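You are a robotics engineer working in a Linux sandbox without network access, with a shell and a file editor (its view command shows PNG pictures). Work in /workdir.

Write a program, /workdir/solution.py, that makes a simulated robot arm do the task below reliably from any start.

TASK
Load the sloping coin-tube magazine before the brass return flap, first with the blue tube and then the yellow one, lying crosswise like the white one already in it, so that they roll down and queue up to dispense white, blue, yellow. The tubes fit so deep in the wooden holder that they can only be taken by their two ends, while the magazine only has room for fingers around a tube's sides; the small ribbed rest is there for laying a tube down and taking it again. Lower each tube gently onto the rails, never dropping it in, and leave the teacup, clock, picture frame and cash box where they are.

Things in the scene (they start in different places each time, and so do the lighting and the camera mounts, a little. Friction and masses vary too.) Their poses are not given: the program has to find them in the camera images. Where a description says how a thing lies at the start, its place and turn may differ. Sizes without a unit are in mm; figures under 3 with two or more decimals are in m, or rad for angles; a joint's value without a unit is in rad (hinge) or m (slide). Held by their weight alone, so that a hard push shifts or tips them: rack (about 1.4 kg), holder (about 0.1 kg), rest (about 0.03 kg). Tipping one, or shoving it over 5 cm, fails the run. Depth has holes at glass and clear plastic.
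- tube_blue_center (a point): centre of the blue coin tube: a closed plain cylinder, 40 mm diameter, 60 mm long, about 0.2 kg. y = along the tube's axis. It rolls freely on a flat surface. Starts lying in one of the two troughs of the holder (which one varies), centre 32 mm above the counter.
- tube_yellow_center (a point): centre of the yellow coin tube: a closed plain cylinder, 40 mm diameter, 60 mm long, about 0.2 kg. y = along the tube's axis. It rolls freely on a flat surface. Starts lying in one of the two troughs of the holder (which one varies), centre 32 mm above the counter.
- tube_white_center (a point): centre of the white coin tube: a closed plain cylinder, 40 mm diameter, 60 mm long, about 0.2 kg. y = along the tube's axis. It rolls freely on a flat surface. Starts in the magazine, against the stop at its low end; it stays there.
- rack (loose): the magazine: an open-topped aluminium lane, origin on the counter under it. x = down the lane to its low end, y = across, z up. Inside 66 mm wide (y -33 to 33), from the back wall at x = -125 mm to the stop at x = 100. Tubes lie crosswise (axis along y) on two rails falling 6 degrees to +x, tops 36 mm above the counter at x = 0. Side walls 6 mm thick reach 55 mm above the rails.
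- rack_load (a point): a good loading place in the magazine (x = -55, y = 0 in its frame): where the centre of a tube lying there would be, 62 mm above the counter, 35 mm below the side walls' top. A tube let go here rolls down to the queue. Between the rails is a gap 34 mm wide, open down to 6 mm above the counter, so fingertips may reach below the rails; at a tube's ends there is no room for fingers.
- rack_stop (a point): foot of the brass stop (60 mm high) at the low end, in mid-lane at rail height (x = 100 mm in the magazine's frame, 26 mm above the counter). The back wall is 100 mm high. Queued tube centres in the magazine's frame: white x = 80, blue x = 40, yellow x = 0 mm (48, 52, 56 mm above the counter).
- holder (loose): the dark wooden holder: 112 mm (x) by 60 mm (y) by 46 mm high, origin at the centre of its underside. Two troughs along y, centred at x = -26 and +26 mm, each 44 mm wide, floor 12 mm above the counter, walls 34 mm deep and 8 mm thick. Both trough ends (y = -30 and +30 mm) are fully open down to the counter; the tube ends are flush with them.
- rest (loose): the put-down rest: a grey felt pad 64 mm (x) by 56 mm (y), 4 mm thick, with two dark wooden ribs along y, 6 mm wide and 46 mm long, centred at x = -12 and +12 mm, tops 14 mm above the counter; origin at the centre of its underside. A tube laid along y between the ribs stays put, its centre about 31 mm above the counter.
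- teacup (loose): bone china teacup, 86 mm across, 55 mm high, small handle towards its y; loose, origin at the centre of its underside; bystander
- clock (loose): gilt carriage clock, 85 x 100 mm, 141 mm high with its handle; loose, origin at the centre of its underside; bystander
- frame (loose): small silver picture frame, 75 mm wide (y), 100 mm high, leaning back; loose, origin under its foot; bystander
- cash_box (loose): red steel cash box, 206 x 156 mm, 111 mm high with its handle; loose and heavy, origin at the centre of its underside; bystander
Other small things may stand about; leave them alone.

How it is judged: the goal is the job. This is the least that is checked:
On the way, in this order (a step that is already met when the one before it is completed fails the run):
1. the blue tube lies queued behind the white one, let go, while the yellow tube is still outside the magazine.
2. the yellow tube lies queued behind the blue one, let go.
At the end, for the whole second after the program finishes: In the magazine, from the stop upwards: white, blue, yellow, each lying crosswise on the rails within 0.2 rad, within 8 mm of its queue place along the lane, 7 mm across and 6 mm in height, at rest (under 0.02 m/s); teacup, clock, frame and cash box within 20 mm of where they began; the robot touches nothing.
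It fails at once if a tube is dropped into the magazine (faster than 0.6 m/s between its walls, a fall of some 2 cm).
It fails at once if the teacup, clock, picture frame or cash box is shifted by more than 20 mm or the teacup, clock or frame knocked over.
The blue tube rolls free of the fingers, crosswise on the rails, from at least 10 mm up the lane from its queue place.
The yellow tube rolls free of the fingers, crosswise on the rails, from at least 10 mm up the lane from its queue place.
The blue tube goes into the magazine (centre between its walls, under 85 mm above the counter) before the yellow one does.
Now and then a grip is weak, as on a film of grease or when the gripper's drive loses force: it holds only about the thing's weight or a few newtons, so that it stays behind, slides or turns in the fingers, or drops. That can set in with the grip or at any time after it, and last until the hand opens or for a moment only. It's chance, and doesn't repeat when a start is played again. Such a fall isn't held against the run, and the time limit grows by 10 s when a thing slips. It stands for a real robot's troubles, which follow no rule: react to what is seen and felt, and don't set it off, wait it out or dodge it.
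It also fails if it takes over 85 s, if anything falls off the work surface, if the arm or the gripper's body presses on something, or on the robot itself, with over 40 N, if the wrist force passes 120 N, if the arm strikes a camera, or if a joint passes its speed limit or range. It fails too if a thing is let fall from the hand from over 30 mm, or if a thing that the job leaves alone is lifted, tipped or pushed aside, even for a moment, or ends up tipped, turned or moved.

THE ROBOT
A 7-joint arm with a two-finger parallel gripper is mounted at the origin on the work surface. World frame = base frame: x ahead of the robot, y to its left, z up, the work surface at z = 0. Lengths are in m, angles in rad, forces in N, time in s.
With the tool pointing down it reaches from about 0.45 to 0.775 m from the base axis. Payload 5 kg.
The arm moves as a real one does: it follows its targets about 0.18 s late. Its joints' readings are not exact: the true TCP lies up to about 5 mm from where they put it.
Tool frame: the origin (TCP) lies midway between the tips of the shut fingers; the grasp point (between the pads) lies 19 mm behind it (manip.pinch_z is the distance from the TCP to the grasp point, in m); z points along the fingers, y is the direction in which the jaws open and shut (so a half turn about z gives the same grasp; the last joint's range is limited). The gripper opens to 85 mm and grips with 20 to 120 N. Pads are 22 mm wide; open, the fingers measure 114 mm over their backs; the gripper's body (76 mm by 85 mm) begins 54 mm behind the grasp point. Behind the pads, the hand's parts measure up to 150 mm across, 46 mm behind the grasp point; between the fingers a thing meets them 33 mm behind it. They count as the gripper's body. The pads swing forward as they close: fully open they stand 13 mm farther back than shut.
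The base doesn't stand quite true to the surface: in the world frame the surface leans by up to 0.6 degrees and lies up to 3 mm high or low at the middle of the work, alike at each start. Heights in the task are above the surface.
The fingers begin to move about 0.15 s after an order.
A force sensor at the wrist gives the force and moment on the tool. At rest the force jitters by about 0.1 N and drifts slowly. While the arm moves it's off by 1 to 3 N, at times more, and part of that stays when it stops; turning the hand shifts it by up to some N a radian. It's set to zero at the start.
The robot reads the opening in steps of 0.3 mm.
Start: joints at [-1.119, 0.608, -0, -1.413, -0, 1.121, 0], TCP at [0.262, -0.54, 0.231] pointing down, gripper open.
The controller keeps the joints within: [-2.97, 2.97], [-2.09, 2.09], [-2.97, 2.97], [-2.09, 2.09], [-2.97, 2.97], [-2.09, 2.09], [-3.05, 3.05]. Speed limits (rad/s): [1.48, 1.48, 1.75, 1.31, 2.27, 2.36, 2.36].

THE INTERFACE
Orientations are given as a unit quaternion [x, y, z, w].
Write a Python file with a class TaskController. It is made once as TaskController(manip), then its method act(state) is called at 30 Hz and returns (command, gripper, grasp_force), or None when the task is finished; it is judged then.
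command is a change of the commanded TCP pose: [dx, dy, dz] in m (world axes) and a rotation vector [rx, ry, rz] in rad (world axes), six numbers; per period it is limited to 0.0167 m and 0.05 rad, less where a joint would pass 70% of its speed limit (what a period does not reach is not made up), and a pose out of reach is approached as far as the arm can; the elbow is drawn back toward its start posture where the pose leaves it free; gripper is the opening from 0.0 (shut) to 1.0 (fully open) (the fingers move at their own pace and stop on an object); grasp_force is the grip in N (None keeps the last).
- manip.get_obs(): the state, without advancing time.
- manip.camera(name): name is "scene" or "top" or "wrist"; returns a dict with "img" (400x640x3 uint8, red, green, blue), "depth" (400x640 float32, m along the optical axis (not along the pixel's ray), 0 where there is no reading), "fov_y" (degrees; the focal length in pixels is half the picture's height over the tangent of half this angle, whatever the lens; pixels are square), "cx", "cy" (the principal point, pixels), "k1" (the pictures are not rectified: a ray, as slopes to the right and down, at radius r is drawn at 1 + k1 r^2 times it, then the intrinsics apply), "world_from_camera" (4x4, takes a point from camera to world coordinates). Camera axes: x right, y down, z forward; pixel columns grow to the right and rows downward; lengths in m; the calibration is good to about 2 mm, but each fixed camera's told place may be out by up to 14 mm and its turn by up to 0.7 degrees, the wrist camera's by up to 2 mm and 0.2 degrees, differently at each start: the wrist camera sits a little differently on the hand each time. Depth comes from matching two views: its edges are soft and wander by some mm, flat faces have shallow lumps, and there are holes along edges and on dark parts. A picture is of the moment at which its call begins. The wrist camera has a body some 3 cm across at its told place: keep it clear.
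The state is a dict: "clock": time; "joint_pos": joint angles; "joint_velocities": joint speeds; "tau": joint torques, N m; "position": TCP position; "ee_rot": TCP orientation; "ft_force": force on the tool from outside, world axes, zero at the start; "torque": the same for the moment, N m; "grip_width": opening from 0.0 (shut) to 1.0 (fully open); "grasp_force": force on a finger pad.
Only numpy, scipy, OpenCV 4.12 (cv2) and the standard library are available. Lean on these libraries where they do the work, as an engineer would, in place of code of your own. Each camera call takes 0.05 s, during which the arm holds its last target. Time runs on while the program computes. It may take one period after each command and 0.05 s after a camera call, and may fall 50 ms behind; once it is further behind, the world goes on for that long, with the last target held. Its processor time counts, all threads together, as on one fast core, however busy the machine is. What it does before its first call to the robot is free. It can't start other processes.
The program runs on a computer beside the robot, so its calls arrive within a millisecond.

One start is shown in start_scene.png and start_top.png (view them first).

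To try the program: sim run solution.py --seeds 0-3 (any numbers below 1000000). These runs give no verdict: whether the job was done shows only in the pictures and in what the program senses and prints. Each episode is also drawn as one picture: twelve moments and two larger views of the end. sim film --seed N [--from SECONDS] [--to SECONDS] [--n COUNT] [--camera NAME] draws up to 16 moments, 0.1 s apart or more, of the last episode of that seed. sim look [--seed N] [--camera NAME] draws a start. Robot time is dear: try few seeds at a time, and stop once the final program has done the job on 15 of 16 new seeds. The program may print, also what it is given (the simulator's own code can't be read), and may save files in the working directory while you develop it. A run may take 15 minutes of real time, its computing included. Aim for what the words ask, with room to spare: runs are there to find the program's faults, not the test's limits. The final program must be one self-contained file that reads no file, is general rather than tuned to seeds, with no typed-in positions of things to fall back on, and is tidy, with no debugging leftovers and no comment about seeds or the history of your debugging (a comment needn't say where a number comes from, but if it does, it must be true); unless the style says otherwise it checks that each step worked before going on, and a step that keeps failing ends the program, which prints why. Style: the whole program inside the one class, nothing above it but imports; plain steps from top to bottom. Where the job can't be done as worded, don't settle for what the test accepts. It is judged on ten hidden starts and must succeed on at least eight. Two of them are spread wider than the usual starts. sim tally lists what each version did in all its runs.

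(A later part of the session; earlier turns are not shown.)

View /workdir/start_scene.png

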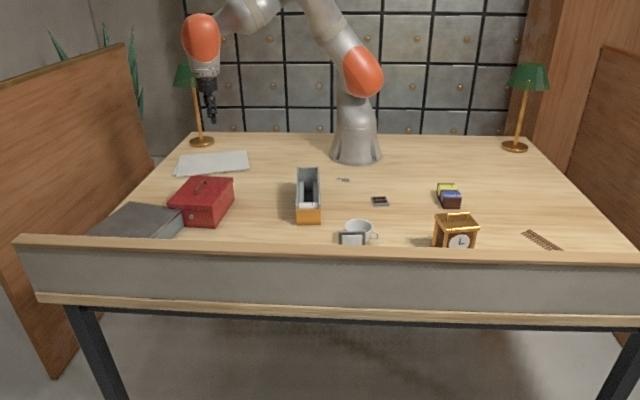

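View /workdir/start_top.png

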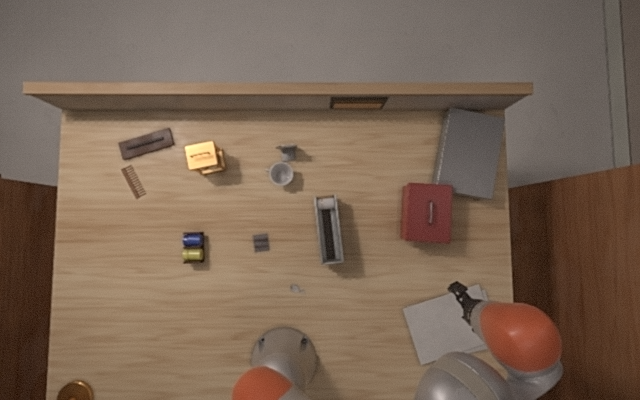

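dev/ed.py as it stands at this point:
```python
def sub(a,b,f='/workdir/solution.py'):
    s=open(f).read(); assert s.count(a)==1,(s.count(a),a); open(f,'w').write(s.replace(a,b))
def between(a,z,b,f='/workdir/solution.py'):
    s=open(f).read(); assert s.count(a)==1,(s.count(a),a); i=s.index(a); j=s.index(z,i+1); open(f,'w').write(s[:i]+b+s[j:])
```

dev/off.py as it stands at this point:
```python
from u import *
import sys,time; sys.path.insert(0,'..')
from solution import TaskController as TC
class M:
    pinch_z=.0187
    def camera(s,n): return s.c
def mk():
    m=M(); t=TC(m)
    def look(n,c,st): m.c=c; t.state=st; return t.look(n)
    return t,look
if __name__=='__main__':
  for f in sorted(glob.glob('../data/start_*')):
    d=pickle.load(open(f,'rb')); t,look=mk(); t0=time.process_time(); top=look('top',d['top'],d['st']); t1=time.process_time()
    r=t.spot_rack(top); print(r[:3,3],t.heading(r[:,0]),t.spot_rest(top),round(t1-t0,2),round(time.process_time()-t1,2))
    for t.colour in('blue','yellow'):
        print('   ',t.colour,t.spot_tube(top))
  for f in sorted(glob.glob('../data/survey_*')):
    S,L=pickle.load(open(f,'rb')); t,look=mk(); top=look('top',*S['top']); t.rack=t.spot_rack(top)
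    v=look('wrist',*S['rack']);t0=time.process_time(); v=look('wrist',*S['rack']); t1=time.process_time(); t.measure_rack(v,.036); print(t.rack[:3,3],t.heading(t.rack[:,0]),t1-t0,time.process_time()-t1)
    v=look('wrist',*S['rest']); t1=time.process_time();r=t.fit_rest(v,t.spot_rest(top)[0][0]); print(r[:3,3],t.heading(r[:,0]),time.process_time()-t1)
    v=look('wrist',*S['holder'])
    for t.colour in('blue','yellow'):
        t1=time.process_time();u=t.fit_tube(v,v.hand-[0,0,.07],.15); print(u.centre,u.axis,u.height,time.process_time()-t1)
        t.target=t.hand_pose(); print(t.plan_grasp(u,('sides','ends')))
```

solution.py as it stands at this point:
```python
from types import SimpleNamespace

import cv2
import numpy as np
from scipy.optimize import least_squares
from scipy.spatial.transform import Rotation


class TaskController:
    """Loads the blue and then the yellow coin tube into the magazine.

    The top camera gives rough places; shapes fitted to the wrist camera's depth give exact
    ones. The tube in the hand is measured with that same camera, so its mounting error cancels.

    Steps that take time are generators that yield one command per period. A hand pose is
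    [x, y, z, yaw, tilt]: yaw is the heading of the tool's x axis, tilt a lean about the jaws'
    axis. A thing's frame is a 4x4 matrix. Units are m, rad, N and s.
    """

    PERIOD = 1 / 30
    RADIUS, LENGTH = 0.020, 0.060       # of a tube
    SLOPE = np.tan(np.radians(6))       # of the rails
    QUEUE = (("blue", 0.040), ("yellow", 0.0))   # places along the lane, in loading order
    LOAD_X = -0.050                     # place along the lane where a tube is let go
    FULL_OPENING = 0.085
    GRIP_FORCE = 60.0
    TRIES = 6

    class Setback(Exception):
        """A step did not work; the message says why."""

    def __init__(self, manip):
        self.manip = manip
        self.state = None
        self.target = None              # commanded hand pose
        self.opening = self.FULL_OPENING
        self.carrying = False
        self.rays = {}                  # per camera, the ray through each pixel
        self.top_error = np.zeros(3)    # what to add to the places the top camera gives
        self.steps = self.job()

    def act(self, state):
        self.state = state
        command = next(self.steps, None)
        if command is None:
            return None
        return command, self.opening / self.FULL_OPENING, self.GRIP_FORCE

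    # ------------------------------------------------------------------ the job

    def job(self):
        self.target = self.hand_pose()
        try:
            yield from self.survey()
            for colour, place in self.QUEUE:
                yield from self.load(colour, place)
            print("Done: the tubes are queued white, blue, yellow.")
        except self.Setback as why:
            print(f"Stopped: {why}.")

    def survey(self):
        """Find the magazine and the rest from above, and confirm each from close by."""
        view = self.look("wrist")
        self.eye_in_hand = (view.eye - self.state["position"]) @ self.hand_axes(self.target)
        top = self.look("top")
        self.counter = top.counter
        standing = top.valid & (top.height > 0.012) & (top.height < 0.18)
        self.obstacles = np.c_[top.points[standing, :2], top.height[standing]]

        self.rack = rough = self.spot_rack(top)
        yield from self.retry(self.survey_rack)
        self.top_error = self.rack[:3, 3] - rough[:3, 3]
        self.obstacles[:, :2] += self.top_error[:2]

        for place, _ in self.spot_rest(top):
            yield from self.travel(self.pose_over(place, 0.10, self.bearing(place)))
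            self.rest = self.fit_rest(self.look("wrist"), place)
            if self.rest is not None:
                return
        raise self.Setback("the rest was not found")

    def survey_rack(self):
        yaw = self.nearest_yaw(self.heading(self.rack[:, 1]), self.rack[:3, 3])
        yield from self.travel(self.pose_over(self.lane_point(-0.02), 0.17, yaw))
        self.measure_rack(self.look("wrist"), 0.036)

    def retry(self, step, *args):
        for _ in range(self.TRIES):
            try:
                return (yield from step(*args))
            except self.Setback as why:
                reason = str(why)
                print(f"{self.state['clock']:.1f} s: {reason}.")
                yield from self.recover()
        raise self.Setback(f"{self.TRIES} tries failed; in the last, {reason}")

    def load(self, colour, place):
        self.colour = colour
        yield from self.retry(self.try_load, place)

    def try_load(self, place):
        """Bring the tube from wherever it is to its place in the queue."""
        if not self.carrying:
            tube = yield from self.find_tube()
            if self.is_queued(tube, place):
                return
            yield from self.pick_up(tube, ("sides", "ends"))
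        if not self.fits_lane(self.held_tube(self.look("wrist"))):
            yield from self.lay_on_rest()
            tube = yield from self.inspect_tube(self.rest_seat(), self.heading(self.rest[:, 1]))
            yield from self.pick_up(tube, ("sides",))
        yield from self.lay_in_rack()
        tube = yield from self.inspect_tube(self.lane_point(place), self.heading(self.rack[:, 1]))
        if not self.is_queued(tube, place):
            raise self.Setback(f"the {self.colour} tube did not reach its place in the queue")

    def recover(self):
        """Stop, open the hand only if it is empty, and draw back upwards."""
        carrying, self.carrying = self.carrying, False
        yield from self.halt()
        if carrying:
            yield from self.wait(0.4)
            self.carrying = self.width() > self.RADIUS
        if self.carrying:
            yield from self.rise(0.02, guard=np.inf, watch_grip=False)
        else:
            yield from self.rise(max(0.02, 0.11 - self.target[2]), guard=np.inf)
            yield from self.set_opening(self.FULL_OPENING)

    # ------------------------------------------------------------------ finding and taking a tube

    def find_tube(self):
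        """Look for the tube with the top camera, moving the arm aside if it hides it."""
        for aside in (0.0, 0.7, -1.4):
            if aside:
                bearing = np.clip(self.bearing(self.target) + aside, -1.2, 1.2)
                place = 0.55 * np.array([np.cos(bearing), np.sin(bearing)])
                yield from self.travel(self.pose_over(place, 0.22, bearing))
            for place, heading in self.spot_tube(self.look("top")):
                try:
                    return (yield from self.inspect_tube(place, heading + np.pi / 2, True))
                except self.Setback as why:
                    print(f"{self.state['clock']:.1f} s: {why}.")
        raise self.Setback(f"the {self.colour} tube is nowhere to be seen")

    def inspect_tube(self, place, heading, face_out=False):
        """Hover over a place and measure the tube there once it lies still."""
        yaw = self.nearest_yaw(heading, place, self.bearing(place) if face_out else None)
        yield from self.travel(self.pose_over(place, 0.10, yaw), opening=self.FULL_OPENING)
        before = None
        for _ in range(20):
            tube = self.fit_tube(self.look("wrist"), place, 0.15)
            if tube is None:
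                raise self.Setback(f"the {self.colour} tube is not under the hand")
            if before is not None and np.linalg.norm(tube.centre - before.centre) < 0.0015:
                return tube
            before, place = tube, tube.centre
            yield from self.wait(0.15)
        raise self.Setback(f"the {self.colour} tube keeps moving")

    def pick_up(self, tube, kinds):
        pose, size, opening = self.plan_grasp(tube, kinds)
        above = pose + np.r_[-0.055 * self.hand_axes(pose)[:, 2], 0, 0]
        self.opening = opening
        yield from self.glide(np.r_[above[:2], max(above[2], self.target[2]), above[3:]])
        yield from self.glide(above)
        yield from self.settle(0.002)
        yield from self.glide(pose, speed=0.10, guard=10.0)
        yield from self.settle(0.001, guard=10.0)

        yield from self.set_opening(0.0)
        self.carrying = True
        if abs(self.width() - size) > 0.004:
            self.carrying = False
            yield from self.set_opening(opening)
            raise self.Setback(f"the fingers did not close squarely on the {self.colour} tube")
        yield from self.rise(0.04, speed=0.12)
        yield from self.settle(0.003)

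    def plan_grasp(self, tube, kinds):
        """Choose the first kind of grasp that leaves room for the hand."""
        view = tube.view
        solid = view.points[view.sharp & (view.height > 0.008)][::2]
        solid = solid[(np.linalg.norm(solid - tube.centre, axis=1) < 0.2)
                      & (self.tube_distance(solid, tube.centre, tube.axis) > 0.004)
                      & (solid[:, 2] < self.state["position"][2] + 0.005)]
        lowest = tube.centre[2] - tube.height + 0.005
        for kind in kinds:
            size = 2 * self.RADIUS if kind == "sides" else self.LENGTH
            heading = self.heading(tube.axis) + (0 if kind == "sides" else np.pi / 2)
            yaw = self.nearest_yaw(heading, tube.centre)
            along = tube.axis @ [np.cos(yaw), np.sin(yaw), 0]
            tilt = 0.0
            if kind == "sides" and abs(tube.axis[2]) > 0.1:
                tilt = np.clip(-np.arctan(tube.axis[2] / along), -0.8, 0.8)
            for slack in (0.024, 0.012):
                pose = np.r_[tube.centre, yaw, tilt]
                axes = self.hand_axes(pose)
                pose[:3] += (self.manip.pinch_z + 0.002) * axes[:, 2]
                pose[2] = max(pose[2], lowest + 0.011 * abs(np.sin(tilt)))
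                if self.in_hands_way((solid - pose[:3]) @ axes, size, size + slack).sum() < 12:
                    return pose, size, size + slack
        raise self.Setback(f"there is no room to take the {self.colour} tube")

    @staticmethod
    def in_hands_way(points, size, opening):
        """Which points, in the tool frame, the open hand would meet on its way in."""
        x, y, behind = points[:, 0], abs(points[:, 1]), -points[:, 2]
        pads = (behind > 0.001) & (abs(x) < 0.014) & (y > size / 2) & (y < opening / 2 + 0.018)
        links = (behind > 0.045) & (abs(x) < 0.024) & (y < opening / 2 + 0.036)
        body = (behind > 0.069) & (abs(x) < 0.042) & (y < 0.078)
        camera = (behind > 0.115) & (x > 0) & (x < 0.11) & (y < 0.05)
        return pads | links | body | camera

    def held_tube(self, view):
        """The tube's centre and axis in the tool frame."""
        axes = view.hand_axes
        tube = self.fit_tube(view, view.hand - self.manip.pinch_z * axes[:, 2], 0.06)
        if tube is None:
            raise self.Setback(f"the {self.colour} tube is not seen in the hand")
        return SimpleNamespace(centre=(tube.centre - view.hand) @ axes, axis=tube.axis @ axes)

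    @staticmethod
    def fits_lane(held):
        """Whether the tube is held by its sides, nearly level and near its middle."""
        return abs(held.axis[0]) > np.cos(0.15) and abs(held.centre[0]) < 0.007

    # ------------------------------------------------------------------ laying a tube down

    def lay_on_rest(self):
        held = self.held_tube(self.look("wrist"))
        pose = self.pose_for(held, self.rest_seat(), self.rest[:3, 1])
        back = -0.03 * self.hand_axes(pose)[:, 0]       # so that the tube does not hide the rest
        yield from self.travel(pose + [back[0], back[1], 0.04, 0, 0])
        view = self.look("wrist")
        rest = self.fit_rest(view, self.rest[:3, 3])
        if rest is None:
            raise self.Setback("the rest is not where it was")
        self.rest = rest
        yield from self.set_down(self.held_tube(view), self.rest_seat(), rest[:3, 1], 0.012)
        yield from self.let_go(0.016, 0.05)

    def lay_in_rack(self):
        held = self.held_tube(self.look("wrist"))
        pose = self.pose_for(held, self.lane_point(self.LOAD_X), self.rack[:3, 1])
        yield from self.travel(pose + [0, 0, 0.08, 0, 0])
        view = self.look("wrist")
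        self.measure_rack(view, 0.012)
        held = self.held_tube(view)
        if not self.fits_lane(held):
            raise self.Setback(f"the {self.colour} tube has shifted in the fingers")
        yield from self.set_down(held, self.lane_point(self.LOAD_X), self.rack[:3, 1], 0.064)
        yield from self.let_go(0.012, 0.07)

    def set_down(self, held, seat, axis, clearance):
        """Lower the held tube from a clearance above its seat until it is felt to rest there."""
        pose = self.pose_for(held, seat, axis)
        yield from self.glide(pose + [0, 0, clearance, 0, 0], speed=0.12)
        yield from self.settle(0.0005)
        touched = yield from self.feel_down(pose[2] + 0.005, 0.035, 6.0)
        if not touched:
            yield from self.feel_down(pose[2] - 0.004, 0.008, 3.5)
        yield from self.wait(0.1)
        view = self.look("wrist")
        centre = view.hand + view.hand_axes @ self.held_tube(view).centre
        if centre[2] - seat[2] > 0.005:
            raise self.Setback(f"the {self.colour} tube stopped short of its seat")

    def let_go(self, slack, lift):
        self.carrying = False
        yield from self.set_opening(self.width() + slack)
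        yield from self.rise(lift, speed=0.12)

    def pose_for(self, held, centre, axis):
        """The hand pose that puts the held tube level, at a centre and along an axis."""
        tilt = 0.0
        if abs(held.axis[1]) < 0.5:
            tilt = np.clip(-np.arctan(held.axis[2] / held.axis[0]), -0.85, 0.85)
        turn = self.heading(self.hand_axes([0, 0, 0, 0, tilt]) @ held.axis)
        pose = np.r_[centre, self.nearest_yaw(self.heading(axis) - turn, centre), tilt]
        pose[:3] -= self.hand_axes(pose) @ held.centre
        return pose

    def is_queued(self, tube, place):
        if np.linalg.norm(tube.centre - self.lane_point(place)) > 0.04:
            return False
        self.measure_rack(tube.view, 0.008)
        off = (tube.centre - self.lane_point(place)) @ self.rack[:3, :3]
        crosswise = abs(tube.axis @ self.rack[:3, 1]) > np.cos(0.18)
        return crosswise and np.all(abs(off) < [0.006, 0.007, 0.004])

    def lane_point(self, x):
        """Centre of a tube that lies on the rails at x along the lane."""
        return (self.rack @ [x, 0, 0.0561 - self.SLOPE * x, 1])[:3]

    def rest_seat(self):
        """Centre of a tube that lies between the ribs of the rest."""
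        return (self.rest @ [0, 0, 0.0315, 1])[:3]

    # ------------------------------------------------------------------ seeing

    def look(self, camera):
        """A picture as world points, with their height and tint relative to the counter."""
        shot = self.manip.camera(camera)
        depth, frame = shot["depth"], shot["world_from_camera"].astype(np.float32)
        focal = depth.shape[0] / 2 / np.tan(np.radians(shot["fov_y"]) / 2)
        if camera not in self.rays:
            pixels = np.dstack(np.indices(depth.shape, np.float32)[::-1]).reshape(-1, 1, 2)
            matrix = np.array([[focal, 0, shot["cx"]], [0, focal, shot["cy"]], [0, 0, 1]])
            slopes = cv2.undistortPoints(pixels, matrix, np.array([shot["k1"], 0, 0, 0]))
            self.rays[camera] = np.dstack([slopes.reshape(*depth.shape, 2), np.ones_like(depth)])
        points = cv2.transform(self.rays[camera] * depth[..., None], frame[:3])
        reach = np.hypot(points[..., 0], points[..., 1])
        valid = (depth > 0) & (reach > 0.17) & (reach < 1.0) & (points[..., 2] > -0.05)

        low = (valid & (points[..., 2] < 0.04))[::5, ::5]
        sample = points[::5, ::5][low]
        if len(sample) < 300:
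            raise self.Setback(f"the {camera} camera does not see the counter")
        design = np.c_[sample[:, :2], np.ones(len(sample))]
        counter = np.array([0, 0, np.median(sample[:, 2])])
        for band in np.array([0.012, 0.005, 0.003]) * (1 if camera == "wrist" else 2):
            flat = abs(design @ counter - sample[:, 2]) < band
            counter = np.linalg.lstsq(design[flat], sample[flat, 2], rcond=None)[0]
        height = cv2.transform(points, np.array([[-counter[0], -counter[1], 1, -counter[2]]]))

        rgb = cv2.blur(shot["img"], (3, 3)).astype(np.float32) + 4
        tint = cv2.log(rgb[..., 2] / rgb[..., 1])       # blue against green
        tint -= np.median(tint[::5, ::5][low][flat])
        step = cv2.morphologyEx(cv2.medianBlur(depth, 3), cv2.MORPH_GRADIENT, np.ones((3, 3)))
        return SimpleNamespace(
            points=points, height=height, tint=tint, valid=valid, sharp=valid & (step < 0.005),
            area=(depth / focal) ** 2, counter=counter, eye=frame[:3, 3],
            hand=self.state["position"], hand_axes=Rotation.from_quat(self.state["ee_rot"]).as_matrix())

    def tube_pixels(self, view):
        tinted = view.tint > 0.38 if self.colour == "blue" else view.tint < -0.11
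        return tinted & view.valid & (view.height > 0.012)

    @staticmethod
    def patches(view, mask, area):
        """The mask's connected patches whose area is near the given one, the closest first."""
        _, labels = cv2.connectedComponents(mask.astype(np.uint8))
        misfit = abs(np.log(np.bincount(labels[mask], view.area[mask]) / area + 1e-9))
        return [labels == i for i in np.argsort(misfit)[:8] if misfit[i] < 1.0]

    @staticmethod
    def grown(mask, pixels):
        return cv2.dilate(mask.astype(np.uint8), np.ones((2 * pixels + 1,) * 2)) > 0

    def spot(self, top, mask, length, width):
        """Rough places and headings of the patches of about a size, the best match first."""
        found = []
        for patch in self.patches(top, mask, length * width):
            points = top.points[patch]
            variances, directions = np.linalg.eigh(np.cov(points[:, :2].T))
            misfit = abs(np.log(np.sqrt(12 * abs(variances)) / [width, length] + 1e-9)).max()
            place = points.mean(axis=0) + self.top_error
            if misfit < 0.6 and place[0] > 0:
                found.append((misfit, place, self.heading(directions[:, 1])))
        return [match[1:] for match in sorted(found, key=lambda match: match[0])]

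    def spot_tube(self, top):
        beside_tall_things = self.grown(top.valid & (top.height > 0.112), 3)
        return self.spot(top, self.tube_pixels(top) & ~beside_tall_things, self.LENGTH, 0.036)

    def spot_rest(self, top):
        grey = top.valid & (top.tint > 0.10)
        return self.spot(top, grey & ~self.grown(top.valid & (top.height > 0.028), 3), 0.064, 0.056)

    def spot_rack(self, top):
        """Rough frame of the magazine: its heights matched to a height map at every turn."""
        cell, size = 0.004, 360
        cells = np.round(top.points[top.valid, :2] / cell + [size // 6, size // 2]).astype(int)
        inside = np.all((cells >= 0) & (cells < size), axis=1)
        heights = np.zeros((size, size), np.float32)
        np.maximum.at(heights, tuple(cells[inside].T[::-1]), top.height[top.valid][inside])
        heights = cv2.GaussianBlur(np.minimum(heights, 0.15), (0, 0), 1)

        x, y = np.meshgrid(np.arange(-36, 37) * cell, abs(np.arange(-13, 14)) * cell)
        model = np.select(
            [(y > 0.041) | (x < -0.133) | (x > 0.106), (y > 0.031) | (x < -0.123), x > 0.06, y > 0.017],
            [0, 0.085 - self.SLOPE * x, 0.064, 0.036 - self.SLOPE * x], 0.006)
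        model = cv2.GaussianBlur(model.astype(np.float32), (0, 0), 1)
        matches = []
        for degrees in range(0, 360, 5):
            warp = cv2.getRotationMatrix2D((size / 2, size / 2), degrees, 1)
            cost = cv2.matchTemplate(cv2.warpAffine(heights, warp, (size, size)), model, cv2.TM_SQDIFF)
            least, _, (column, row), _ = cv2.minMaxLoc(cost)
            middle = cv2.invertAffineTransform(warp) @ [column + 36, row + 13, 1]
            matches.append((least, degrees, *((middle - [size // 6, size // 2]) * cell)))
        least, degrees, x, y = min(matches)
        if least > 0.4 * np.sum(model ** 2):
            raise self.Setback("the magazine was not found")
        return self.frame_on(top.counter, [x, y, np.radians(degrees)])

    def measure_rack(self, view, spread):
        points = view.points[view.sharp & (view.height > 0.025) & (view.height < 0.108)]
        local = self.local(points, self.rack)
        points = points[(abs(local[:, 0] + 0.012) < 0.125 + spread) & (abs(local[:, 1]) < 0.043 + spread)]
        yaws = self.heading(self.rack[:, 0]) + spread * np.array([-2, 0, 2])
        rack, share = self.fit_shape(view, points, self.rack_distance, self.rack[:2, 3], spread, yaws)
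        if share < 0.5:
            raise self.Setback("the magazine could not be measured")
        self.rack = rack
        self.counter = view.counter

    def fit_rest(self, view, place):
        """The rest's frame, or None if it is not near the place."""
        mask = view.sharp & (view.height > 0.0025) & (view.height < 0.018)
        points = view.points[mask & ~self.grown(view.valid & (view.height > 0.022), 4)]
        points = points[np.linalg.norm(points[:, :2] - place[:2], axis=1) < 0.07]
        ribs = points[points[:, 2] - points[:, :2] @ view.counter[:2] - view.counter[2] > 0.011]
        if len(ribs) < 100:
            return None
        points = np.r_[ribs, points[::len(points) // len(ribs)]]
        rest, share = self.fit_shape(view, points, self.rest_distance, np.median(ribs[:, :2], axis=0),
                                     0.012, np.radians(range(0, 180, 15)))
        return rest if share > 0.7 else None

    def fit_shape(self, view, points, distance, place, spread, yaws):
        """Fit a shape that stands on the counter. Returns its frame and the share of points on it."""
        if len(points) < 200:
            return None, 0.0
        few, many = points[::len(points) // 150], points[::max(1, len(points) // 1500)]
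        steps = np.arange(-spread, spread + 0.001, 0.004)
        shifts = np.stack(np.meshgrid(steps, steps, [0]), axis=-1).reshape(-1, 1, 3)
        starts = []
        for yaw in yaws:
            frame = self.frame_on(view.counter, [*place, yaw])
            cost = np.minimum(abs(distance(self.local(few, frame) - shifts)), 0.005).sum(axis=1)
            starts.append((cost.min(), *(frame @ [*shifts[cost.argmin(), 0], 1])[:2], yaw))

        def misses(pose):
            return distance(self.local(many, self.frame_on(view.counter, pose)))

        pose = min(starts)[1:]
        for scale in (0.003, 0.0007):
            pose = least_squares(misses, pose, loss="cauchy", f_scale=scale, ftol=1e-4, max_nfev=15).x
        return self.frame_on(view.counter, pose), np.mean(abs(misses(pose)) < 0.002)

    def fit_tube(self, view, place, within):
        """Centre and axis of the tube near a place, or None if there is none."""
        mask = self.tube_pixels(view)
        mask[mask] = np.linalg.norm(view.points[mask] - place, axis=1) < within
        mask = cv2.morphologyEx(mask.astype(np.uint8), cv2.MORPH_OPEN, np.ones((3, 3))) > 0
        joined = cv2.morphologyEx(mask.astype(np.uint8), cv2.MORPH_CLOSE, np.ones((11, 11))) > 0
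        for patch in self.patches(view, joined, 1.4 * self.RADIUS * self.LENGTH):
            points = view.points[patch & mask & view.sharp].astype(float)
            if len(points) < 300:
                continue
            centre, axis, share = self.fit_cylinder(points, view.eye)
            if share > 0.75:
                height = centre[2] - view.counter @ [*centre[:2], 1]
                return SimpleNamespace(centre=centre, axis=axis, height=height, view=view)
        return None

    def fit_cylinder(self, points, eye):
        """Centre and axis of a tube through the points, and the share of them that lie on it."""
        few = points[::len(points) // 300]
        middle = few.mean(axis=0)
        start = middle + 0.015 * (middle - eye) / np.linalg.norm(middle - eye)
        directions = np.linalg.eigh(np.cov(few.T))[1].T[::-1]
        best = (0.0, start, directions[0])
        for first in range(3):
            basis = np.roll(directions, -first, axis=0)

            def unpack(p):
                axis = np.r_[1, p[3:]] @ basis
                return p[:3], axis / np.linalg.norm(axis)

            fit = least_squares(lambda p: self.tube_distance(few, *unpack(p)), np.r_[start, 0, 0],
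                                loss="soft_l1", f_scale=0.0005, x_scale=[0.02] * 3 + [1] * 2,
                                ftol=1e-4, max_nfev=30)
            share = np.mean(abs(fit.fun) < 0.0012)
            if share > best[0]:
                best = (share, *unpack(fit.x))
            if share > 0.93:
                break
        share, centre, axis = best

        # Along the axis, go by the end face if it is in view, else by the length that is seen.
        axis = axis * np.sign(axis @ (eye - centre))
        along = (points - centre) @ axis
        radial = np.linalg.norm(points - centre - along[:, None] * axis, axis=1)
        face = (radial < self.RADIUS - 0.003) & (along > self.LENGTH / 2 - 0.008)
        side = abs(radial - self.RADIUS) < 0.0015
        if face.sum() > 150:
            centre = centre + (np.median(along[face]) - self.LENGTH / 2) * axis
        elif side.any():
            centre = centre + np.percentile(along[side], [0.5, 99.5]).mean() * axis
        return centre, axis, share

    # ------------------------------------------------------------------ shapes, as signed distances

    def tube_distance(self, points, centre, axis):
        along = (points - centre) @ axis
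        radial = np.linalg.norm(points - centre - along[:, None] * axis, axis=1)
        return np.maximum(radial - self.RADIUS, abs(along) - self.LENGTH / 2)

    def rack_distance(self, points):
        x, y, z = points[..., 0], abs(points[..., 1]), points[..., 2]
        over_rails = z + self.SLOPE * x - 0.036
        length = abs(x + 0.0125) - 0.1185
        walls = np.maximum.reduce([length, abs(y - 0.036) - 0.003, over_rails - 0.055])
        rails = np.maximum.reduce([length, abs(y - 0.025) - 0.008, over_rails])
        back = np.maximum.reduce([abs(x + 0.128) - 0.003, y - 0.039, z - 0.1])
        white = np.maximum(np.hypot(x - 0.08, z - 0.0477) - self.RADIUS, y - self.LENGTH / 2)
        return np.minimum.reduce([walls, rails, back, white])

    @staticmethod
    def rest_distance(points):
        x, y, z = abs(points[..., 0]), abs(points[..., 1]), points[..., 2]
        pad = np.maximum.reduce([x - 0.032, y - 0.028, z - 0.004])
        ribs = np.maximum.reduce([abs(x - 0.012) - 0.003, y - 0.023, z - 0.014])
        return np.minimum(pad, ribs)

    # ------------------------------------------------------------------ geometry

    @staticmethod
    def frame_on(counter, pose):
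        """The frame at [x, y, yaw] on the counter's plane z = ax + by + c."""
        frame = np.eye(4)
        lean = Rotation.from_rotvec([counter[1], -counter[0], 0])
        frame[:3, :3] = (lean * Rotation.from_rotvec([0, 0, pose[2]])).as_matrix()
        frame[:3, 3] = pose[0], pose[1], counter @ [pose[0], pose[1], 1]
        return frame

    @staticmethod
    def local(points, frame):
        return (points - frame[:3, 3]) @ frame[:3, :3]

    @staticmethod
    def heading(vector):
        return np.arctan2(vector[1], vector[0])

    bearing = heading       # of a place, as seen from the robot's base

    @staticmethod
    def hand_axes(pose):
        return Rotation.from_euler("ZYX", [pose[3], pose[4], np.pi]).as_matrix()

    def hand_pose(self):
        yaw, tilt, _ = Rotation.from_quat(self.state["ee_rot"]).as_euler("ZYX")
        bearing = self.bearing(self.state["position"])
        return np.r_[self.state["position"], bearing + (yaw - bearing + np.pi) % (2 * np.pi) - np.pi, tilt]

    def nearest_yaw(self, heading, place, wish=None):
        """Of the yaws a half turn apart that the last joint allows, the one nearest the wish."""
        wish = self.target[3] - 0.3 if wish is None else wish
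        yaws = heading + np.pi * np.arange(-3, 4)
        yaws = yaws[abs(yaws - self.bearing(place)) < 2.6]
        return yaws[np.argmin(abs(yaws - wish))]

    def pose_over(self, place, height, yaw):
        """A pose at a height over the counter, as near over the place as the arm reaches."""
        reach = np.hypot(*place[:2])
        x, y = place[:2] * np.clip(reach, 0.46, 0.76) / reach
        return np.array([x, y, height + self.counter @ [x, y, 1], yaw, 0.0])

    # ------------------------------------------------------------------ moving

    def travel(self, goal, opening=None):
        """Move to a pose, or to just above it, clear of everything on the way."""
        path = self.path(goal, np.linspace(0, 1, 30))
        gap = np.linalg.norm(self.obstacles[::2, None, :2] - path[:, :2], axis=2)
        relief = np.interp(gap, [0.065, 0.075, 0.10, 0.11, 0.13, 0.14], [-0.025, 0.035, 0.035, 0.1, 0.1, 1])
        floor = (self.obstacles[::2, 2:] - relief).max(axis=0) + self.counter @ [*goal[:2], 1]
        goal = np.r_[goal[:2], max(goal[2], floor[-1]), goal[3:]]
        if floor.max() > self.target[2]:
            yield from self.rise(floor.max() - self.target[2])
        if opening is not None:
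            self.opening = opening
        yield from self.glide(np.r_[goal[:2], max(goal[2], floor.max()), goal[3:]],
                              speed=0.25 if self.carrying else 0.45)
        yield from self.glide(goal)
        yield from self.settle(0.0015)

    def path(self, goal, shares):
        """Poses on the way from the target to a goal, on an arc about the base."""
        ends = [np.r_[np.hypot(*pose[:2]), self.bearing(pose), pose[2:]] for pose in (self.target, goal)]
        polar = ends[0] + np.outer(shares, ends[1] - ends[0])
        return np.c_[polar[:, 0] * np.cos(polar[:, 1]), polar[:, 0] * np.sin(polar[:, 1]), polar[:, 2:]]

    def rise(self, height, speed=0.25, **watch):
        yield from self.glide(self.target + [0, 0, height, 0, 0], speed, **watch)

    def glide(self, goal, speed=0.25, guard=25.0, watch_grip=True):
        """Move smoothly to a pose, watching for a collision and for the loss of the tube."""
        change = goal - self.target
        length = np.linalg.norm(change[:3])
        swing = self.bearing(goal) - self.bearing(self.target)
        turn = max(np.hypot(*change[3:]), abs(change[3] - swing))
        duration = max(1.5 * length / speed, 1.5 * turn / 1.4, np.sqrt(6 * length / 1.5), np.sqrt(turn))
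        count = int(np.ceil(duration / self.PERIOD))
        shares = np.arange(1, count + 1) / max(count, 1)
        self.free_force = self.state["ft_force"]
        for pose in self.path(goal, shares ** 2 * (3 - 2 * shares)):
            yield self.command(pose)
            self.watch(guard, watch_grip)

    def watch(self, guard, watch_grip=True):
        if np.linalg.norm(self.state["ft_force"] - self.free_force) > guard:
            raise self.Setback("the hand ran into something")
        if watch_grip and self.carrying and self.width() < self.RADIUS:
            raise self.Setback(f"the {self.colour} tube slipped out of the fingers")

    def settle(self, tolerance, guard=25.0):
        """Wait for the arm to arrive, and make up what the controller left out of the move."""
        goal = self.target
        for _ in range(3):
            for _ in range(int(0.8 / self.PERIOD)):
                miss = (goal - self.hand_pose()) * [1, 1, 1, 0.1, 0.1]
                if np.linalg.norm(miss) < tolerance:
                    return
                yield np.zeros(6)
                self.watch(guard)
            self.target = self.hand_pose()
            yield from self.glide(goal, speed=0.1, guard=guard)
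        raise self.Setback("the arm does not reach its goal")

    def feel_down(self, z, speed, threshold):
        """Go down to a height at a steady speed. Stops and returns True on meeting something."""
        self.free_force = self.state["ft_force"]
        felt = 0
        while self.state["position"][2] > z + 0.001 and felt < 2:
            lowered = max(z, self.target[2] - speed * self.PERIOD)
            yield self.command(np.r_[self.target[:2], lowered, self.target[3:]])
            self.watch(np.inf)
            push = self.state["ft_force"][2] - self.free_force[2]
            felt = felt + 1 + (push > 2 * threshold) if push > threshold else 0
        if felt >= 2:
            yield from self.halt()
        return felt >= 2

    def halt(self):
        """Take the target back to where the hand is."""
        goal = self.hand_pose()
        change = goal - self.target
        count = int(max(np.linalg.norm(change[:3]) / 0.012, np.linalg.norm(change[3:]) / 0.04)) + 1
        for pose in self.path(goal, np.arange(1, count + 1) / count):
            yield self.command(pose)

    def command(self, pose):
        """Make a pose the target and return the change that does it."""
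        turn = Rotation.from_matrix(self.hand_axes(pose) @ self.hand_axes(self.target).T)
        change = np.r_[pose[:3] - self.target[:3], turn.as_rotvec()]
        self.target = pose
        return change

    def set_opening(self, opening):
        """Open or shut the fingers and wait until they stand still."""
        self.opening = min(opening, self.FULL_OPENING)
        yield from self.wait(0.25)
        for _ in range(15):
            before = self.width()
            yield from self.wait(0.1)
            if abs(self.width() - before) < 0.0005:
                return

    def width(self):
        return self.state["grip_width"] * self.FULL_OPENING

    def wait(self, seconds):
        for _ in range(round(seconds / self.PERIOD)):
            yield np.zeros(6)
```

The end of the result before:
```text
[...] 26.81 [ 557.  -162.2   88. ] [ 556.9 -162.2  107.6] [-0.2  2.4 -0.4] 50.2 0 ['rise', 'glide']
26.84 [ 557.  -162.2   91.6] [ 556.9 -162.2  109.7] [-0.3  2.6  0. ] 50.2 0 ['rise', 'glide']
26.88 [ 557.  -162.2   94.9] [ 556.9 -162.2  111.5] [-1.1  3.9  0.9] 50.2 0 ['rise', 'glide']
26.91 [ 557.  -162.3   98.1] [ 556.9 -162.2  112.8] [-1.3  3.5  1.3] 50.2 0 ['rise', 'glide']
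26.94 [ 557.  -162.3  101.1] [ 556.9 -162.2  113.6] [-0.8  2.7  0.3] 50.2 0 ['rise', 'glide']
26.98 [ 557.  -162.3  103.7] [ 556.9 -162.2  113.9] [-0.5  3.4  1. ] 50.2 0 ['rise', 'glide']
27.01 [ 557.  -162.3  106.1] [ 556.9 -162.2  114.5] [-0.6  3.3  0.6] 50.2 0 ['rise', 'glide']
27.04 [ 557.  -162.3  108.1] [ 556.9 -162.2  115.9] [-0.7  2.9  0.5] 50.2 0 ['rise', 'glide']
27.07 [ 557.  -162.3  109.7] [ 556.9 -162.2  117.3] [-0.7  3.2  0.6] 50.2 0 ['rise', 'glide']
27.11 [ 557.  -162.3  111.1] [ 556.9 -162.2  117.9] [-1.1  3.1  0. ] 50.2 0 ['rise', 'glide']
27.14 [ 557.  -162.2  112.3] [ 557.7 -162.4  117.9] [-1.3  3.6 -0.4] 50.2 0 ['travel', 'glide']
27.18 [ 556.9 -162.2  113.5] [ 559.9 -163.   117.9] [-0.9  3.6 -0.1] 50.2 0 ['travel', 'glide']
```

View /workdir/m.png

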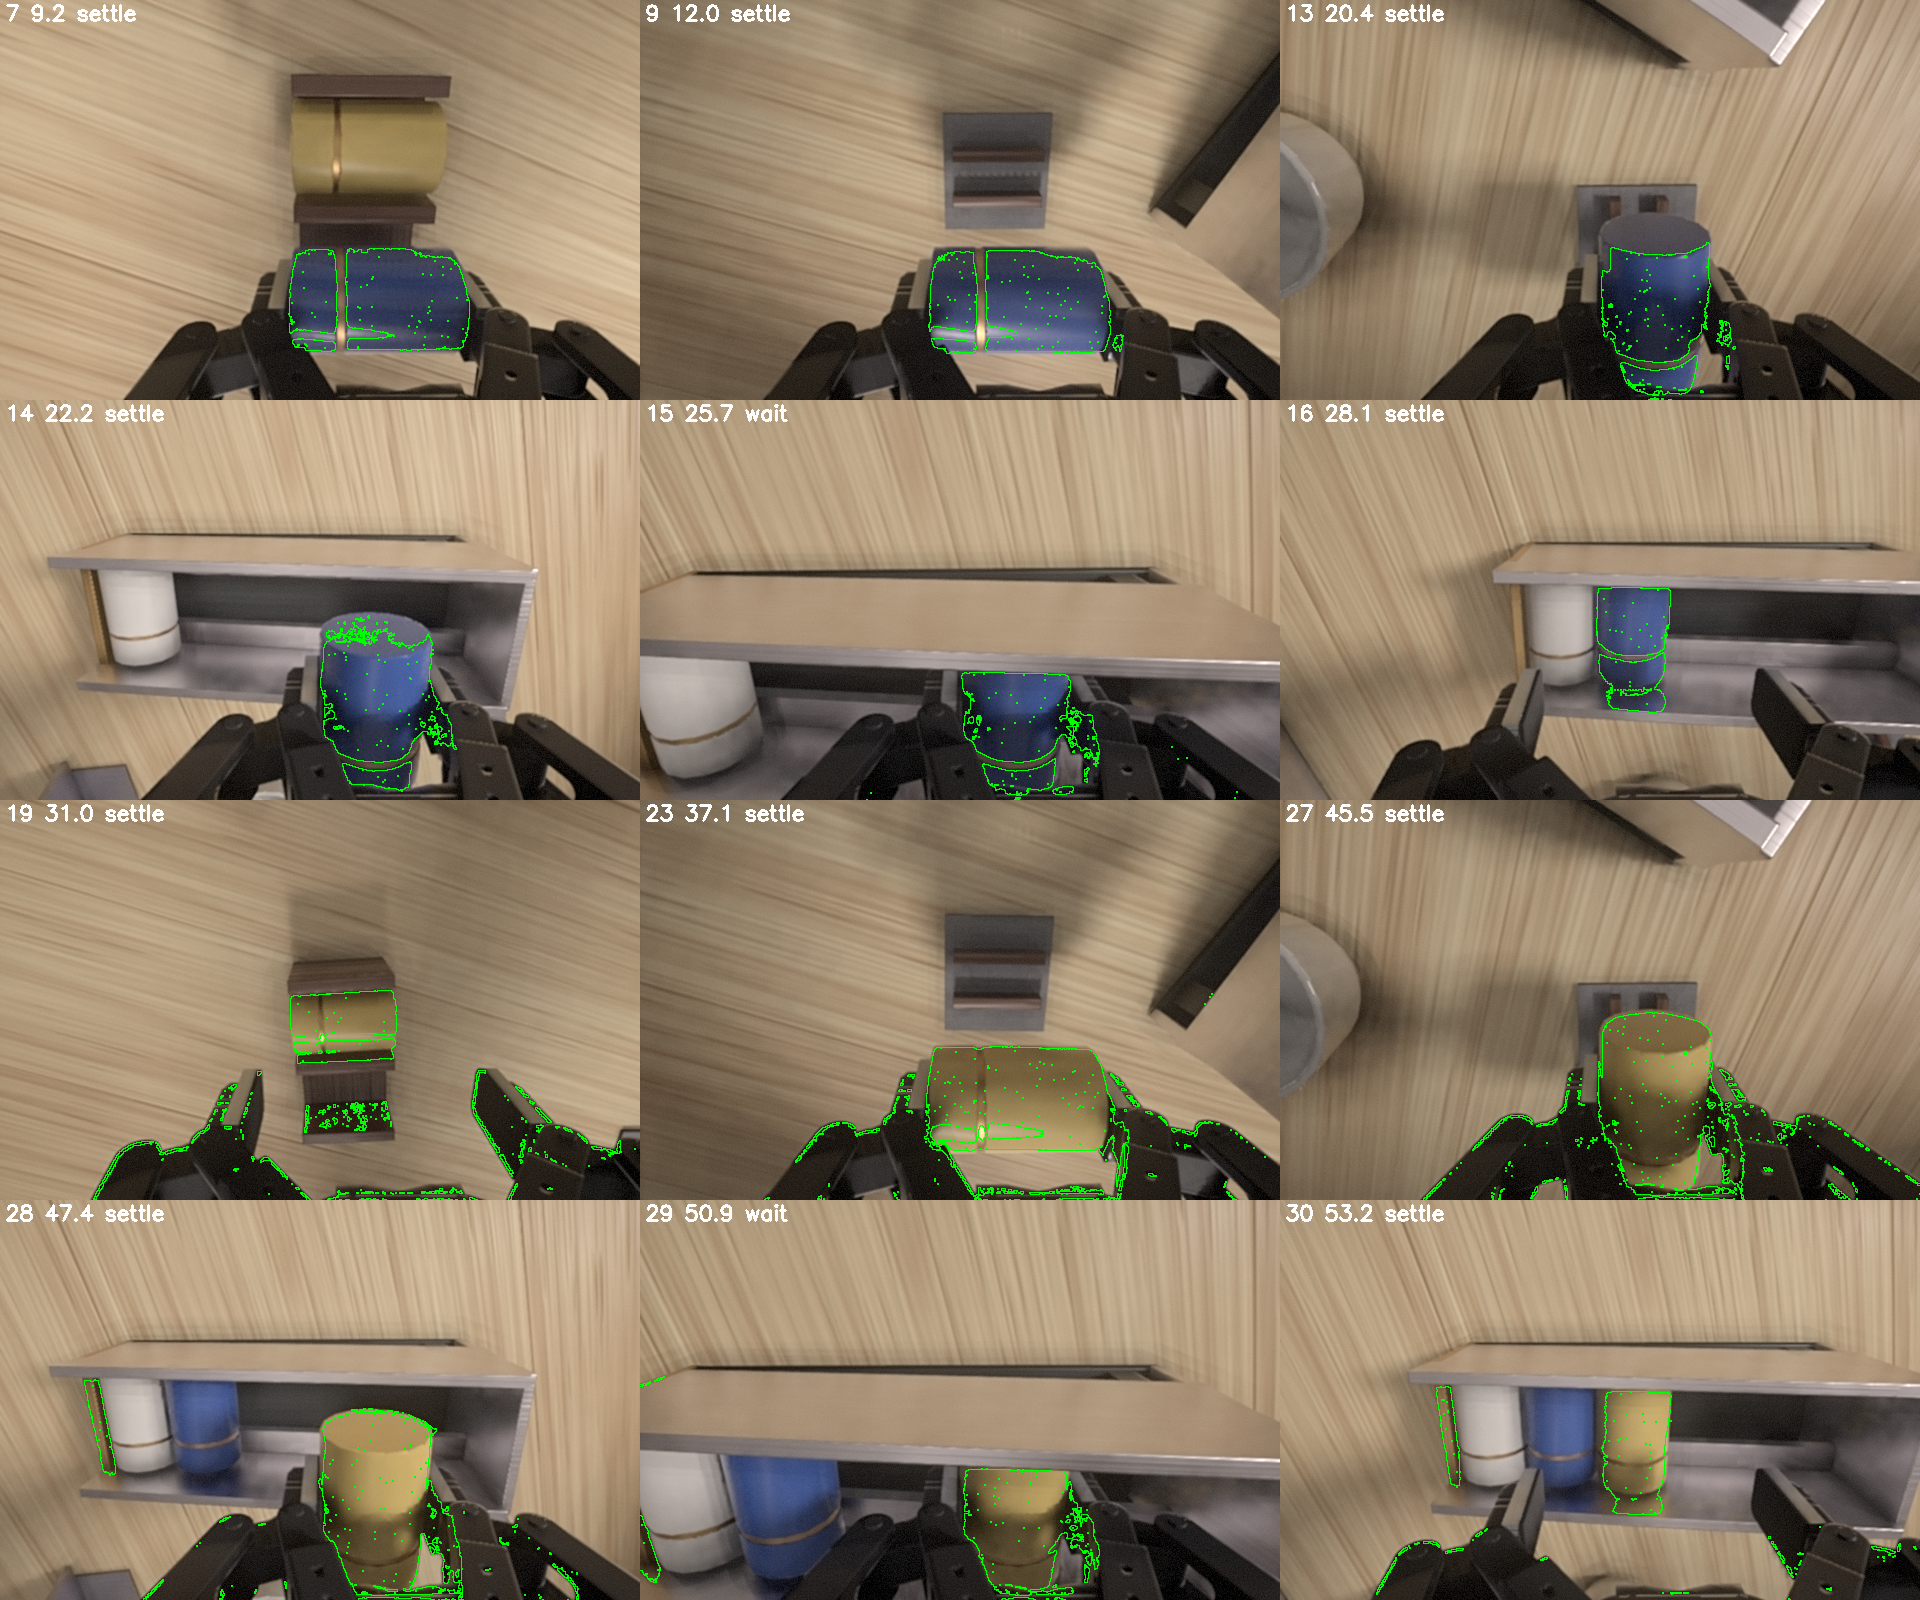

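```bash
cd /workdir/dev; python3 - <<'E'
from ed import *
between('    def fit_tube(self, view, place, within):','    # ------------------------------------------------------------------ shapes','''    def fit_tube(self, view, place, within):
        """Centre and axis of the tube near a place, or None if there is none."""
        near = view.sharp & (view.height > 0.008)
        near[near] = np.linalg.norm(view.points[near] - place, axis=1) < within
        mask = (self.tube_pixels(view) & near).astype(np.uint8)
        mask = cv2.morphologyEx(mask, cv2.MORPH_OPEN, np.ones((5, 5)))
        joined = cv2.morphologyEx(mask, cv2.MORPH_CLOSE, np.ones((15, 15))) > 0
        for patch in self.patches(view, joined, 1.2 * self.RADIUS * self.LENGTH):
            points = view.points[patch & (mask > 0)].astype(float)
            if len(points) < 300:
                continue
            middle = points.mean(axis=0)
            start = middle + 0.015 * (middle - view.eye) / np.linalg.norm(middle - view.eye)
            fits = []
            for direction in np.linalg.eigh(np.cov(points.T))[1].T[::-1]:
                fits.append(self.fit_cylinder(points, start, direction))
                if fits[-1][2] > 0.9:
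                    break
            centre, axis, share = max(fits, key=lambda fit: fit[2])
            if share < 0.6:
                continue

            # Gloss and reflections spoil the colour, so the last fit goes by shape alone.
            points = view.points[near].astype(float)
            centre = self.centre_lengthwise(points, centre, axis, view.eye)
            points = points[abs(self.tube_distance(points, centre, axis)) < 0.002]
            if len(points) < 300:
                continue
            centre, axis, _ = self.fit_cylinder(points, centre, axis)
            centre = self.centre_lengthwise(view.points[near], centre, axis, view.eye)
            height = centre[2] - view.counter @ [*centre[:2], 1]
            return SimpleNamespace(centre=centre, axis=axis, height=height, view=view)
        return None

    def fit_cylinder(self, points, centre, axis):
        """Improve a tube's centre and axis. Also returns the share of the points that lie on it."""
        points = points[::max(1, len(points) // 600)]
        across = np.linalg.svd([axis])[2][1:]

        def unpack(change):
            turned = axis + change[3:] @ across / 0.02
            return centre + change[:3], turned / np.linalg.norm(turned)

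        fit = least_squares(lambda change: self.tube_distance(points, *unpack(change)), np.zeros(5),
                            loss="soft_l1", f_scale=0.0005, x_scale=0.01, ftol=1e-4, max_nfev=30)
        return *unpack(fit.x), np.mean(abs(fit.fun) < 0.0012)

    def centre_lengthwise(self, points, centre, axis, eye):
        """Shift a centre along the axis: by the end face if it is in view, else by the side."""
        axis = axis * np.sign(axis @ (eye - centre))
        along = (points - centre) @ axis
        radial = np.linalg.norm(points - centre - along[:, None] * axis, axis=1)
        face = (radial < self.RADIUS - 0.003) & (abs(along - self.LENGTH / 2) < 0.012)
        side = (abs(radial - self.RADIUS) < 0.0012) & (abs(along) < self.LENGTH / 2 + 0.012)
        if face.sum() > 200 and axis @ (eye - centre) > self.LENGTH / 2 + 0.01:
            return centre + (np.median(along[face]) - self.LENGTH / 2) * axis
        if side.any():
            return centre + np.percentile(along[side], [1, 99]).mean() * axis
        return centre

''')
between('    def set_down(self, held','    def let_go','''    def set_down(self, held, seat, axis, legs):
        """Lower the held tube until it is felt to rest on its seat.

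        The legs are pairs of a height over the seat and the speed at which to go down to it.
        """
        pose = self.pose_for(held, seat, axis)
        yield from self.glide(pose + [0, 0, legs[0][0], 0, 0], speed=legs[0][1])
        yield from self.settle(0.0005)
        for height, speed in (*legs[1:], (-0.004, 0.005)):
            if (yield from self.feel_down(pose[2] + height, speed)):
                break
        if abs(self.target[2] - pose[2]) > 0.002:       # either it has slid, or it is caught
            view = self.look("wrist")
            centre = view.hand + view.hand_axes @ self.held_tube(view).centre
            if centre[2] - seat[2] > 0.004:
                raise self.Setback(f"the {self.colour} tube stopped short of its seat")

''')
sub('''        yield from self.set_down(self.held_tube(view), self.rest_seat(), rest[:3, 1], 0.012)
''','''        legs = (0.010, 0.12), (0.0015, 0.025)
        yield from self.set_down(self.held_tube(view), self.rest_seat(), rest[:3, 1], legs)
''')
sub('''        yield from self.set_down(held, self.lane_point(self.LOAD_X), self.rack[:3, 1], 0.064)
''','''        legs = (0.061, 0.12), (0.051, 0.015), (0.0015, 0.045)    # slowly past the walls' tops
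        yield from self.set_down(held, self.lane_point(self.LOAD_X), self.rack[:3, 1], legs)
''')
between('    def feel_down(','    def halt','''    def feel_down(self, z, speed):
        """Go down to a height at a steady speed. Stops and returns True on meeting something."""
        self.free_force = self.state["ft_force"]
        while self.state["position"][2] > z + 0.001:
            lowered = max(z, self.target[2] - speed * self.PERIOD)
            yield self.command(np.r_[self.target[:2], lowered, self.target[3:]])
            self.watch(np.inf)
            if self.state["ft_force"][2] - self.free_force[2] > 3.0 + 40 * speed:
                yield from self.halt()
                return True
        return False

''')
sub('GRIP_FORCE = 60.0','GRIP_FORCE = 35.0')
sub('''        self.carrying = False
        self.rays''','''        self.carrying = False
        self.hang = 0.0                 # how far the held tube reaches past the TCP
        self.rays''')
sub('''        return SimpleNamespace(centre=(tube.centre - view.hand) @ axes, axis=tube.axis @ axes)
''','''        held = SimpleNamespace(centre=(tube.centre - view.hand) @ axes, axis=tube.axis @ axes)
        self.hang = max(0.0, held.centre[2] + self.RADIUS + self.LENGTH / 2 * abs(held.axis[2]))
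        return held
''')
sub('''        goal = np.r_[goal[:2], max(goal[2], floor[-1]), goal[3:]]
''','''        floor += self.hang if self.carrying else 0.0
        goal = np.r_[goal[:2], max(goal[2], floor[-1]), goal[3:]]
''')
sub("""        if VERBOSE > 1 or r[2] < .85: s.p('cyl', len(a[0]), *r)""","""        if VERBOSE > 1: s.p('cyl', len(a[0]), *r)""",'wrap.txt')
E
cat > v8.py <<'E'
from off import *
for f in sys.argv[1:]:
  S,L=pickle.load(open(f,'rb')); t,look=mk(); fc=t.fit_cylinder
  def w(*a):
    r=fc(*a); sh.append(round(float(r[2]),2)); return r
  t.fit_cylinder=w
  for i,(n,c,st,wh) in enumerate(S):
    if n!='wrist' or i<5:continue
    v=look(n,c,st)
    for t.colour in('blue','yellow'):
        sh=[]; t0=time.process_time()
        if st['grasp_force']>10:
            try: h=t.held_tube(v); print(i,t.colour,'held',h.centre*1000,h.axis,sh,round(time.process_time()-t0,2))
            except Exception as e: 
                if sh: print(i,t.colour,'none',sh)
        else:
            u=t.fit_tube(v,v.hand-[0,0,.07],.15)
            if u or sh: print(i,t.colour,u and (u.centre,u.axis,round(u.height,4)),sh,round(time.process_time()-t0,2))
E
OMP_NUM_THREADS=1 python3 v8.py ../data/run_216192339
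```

```text
5 blue (array([0.4973, 0.2521, 0.0345]), array([-0.3587,  0.9334, -0.0071]), np.float64(0.0317)) [0.95, 0.96] 0.07
5 yellow (array([0.5458, 0.2709, 0.0351]), array([-0.3566,  0.9343, -0.0007]), np.float64(0.0317)) [0.94, 0.92] 0.06
6 blue (array([0.4973, 0.2522, 0.0346]), array([-0.3617,  0.9323, -0.0061]), np.float64(0.0318)) [0.96, 0.94] 0.05
6 yellow (array([0.5459, 0.2709, 0.035 ]), array([-0.355 ,  0.9349, -0.0004]), np.float64(0.0317)) [0.94, 0.95] 0.06
7 blue held [  0.5066   1.5197 -20.4264] [ 0.0018  1.     -0.0053] [0.95, 0.95] 0.07
7 yellow held [51.0995  0.0506 16.921 ] [ 0.0156 -0.9999 -0.0005] [0.82, 0.51, 0.5, 0.87] 0.1
8 blue held [  0.5844   1.2014 -21.2526] [ 0.0087  1.     -0.0042] [0.95, 0.94] 0.05
8 yellow held [51.2552 -0.0729 16.8949] [ 0.0118 -0.9999  0.0045] [0.79, 0.46, 0.46, 0.87] 0.1
9 blue held [  0.5802   1.4008 -20.4171] [ 0.0064  1.     -0.0056] [0.95, 0.96] 0.06
10 blue held [  0.627    1.4589 -20.3808] [ 0.0034  1.     -0.0069] [0.96, 0.95] 0.06
11 blue (array([ 0.4855, -0.0145,  0.0334]), array([-0.2987,  0.9543, -0.0071]), np.float64(0.0313)) [0.95, 0.97] 0.04
12 blue (array([ 0.4856, -0.0147,  0.0334]), array([-0.2957,  0.9552, -0.0098]), np.float64(0.0312)) [0.96, 0.97] 0.04
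13 blue held [ -1.3496   0.749  -20.5011] [-1.      0.0023  0.0027] [0.98, 0.98] 0.04
14 blue held [ -1.2884   0.9232 -20.5103] [ 1.     -0.0048 -0.0018] [0.95, 0.96] 0.05
15 blue held [ -1.0632   1.056  -20.5558] [ 1.      0.0014 -0.0057] [0.93, 0.97] 0.06
16 blue (array([ 0.6436, -0.1864,  0.0563]), array([-0.2461, -0.9692,  0.0008]), np.float64(0.0515)) [0.8, 0.33, 0.33, 0.94] 0.09
17 blue (array([ 0.6436, -0.1865,  0.0563]), array([-0.2366, -0.9716, -0.002 ]), np.float64(0.0515)) [0.81, 0.33, 0.33, 0.94] 0.09
19 yellow (array([0.5459, 0.2704, 0.0353]), array([-0.3502,  0.9367, -0.0011]), np.float64(0.0318)) [0.82, 0.39, 0.39, 0.93] 0.09
20 yellow (array([0.546 , 0.2705, 0.0352]), array([-0.3549,  0.9349,  0.0009]), np.float64(0.0317)) [0.81, 0.37, 0.37, 0.92] 0.08
21 yellow held [  0.9099   1.0522 -20.1913] [0.0053 1.     0.0005] [0.91, 0.94] 0.05
22 yellow held [  0.8294   1.0667 -21.0729] [0.0049 1.     0.0019] [0.93, 0.95] 0.05
23 yellow held [  0.9049   1.1696 -20.2023] [ 0.0041  1.     -0.0007] [0.95, 0.93] 0.05
24 yellow held [  0.8926   1.3787 -20.2165] [ 0.0013  1.     -0.006 ] [0.92, 0.95] 0.05
25 yellow (array([ 0.4845, -0.0148,  0.0333]), array([-0.2887,  0.9574, -0.0048]), np.float64(0.0313)) [0.94, 0.97] 0.04
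26 yellow (array([ 0.4845, -0.0149,  0.0333]), array([-0.2886,  0.9574, -0.0044]), np.float64(0.0312)) [0.97, 0.96] 0.04
27 yellow held [ -0.0311   0.9312 -20.5497] [-1.      0.0056 -0.0018] [0.89, 0.89, 0.42, 0.98] 0.07
28 yellow held [  0.0222   1.0663 -20.4471] [ 1.     -0.003  -0.0019] [0.91, 0.97] 0.06
29 yellow held [ -0.658    0.9161 -20.5928] [ 1.      0.0051 -0.0041] [0.93, 0.96] 0.06
30 blue (array([ 0.6422, -0.1917,  0.0564]), array([-0.2534, -0.9673,  0.0029]), np.float64(0.0517)) [0.8, 0.8, 0.34, 0.95] 0.09
30 yellow (array([ 0.6036, -0.1824,  0.0599]), array([-0.2499, -0.9683, -0.001 ]), np.float64(0.0557)) [0.85, 0.35, 0.34, 0.97] 0.1
31 blue (array([ 0.6422, -0.192 ,  0.0563]), array([-0.2477, -0.9688,  0.0062]), np.float64(0.0517)) [0.81, 0.81, 0.36, 0.94] 0.13
31 yellow (array([ 0.6037, -0.1823,  0.0598]), array([-0.2546, -0.967 ,  0.0054]), np.float64(0.0556)) [0.87, 0.34, 0.34, 0.94] 0.16
```

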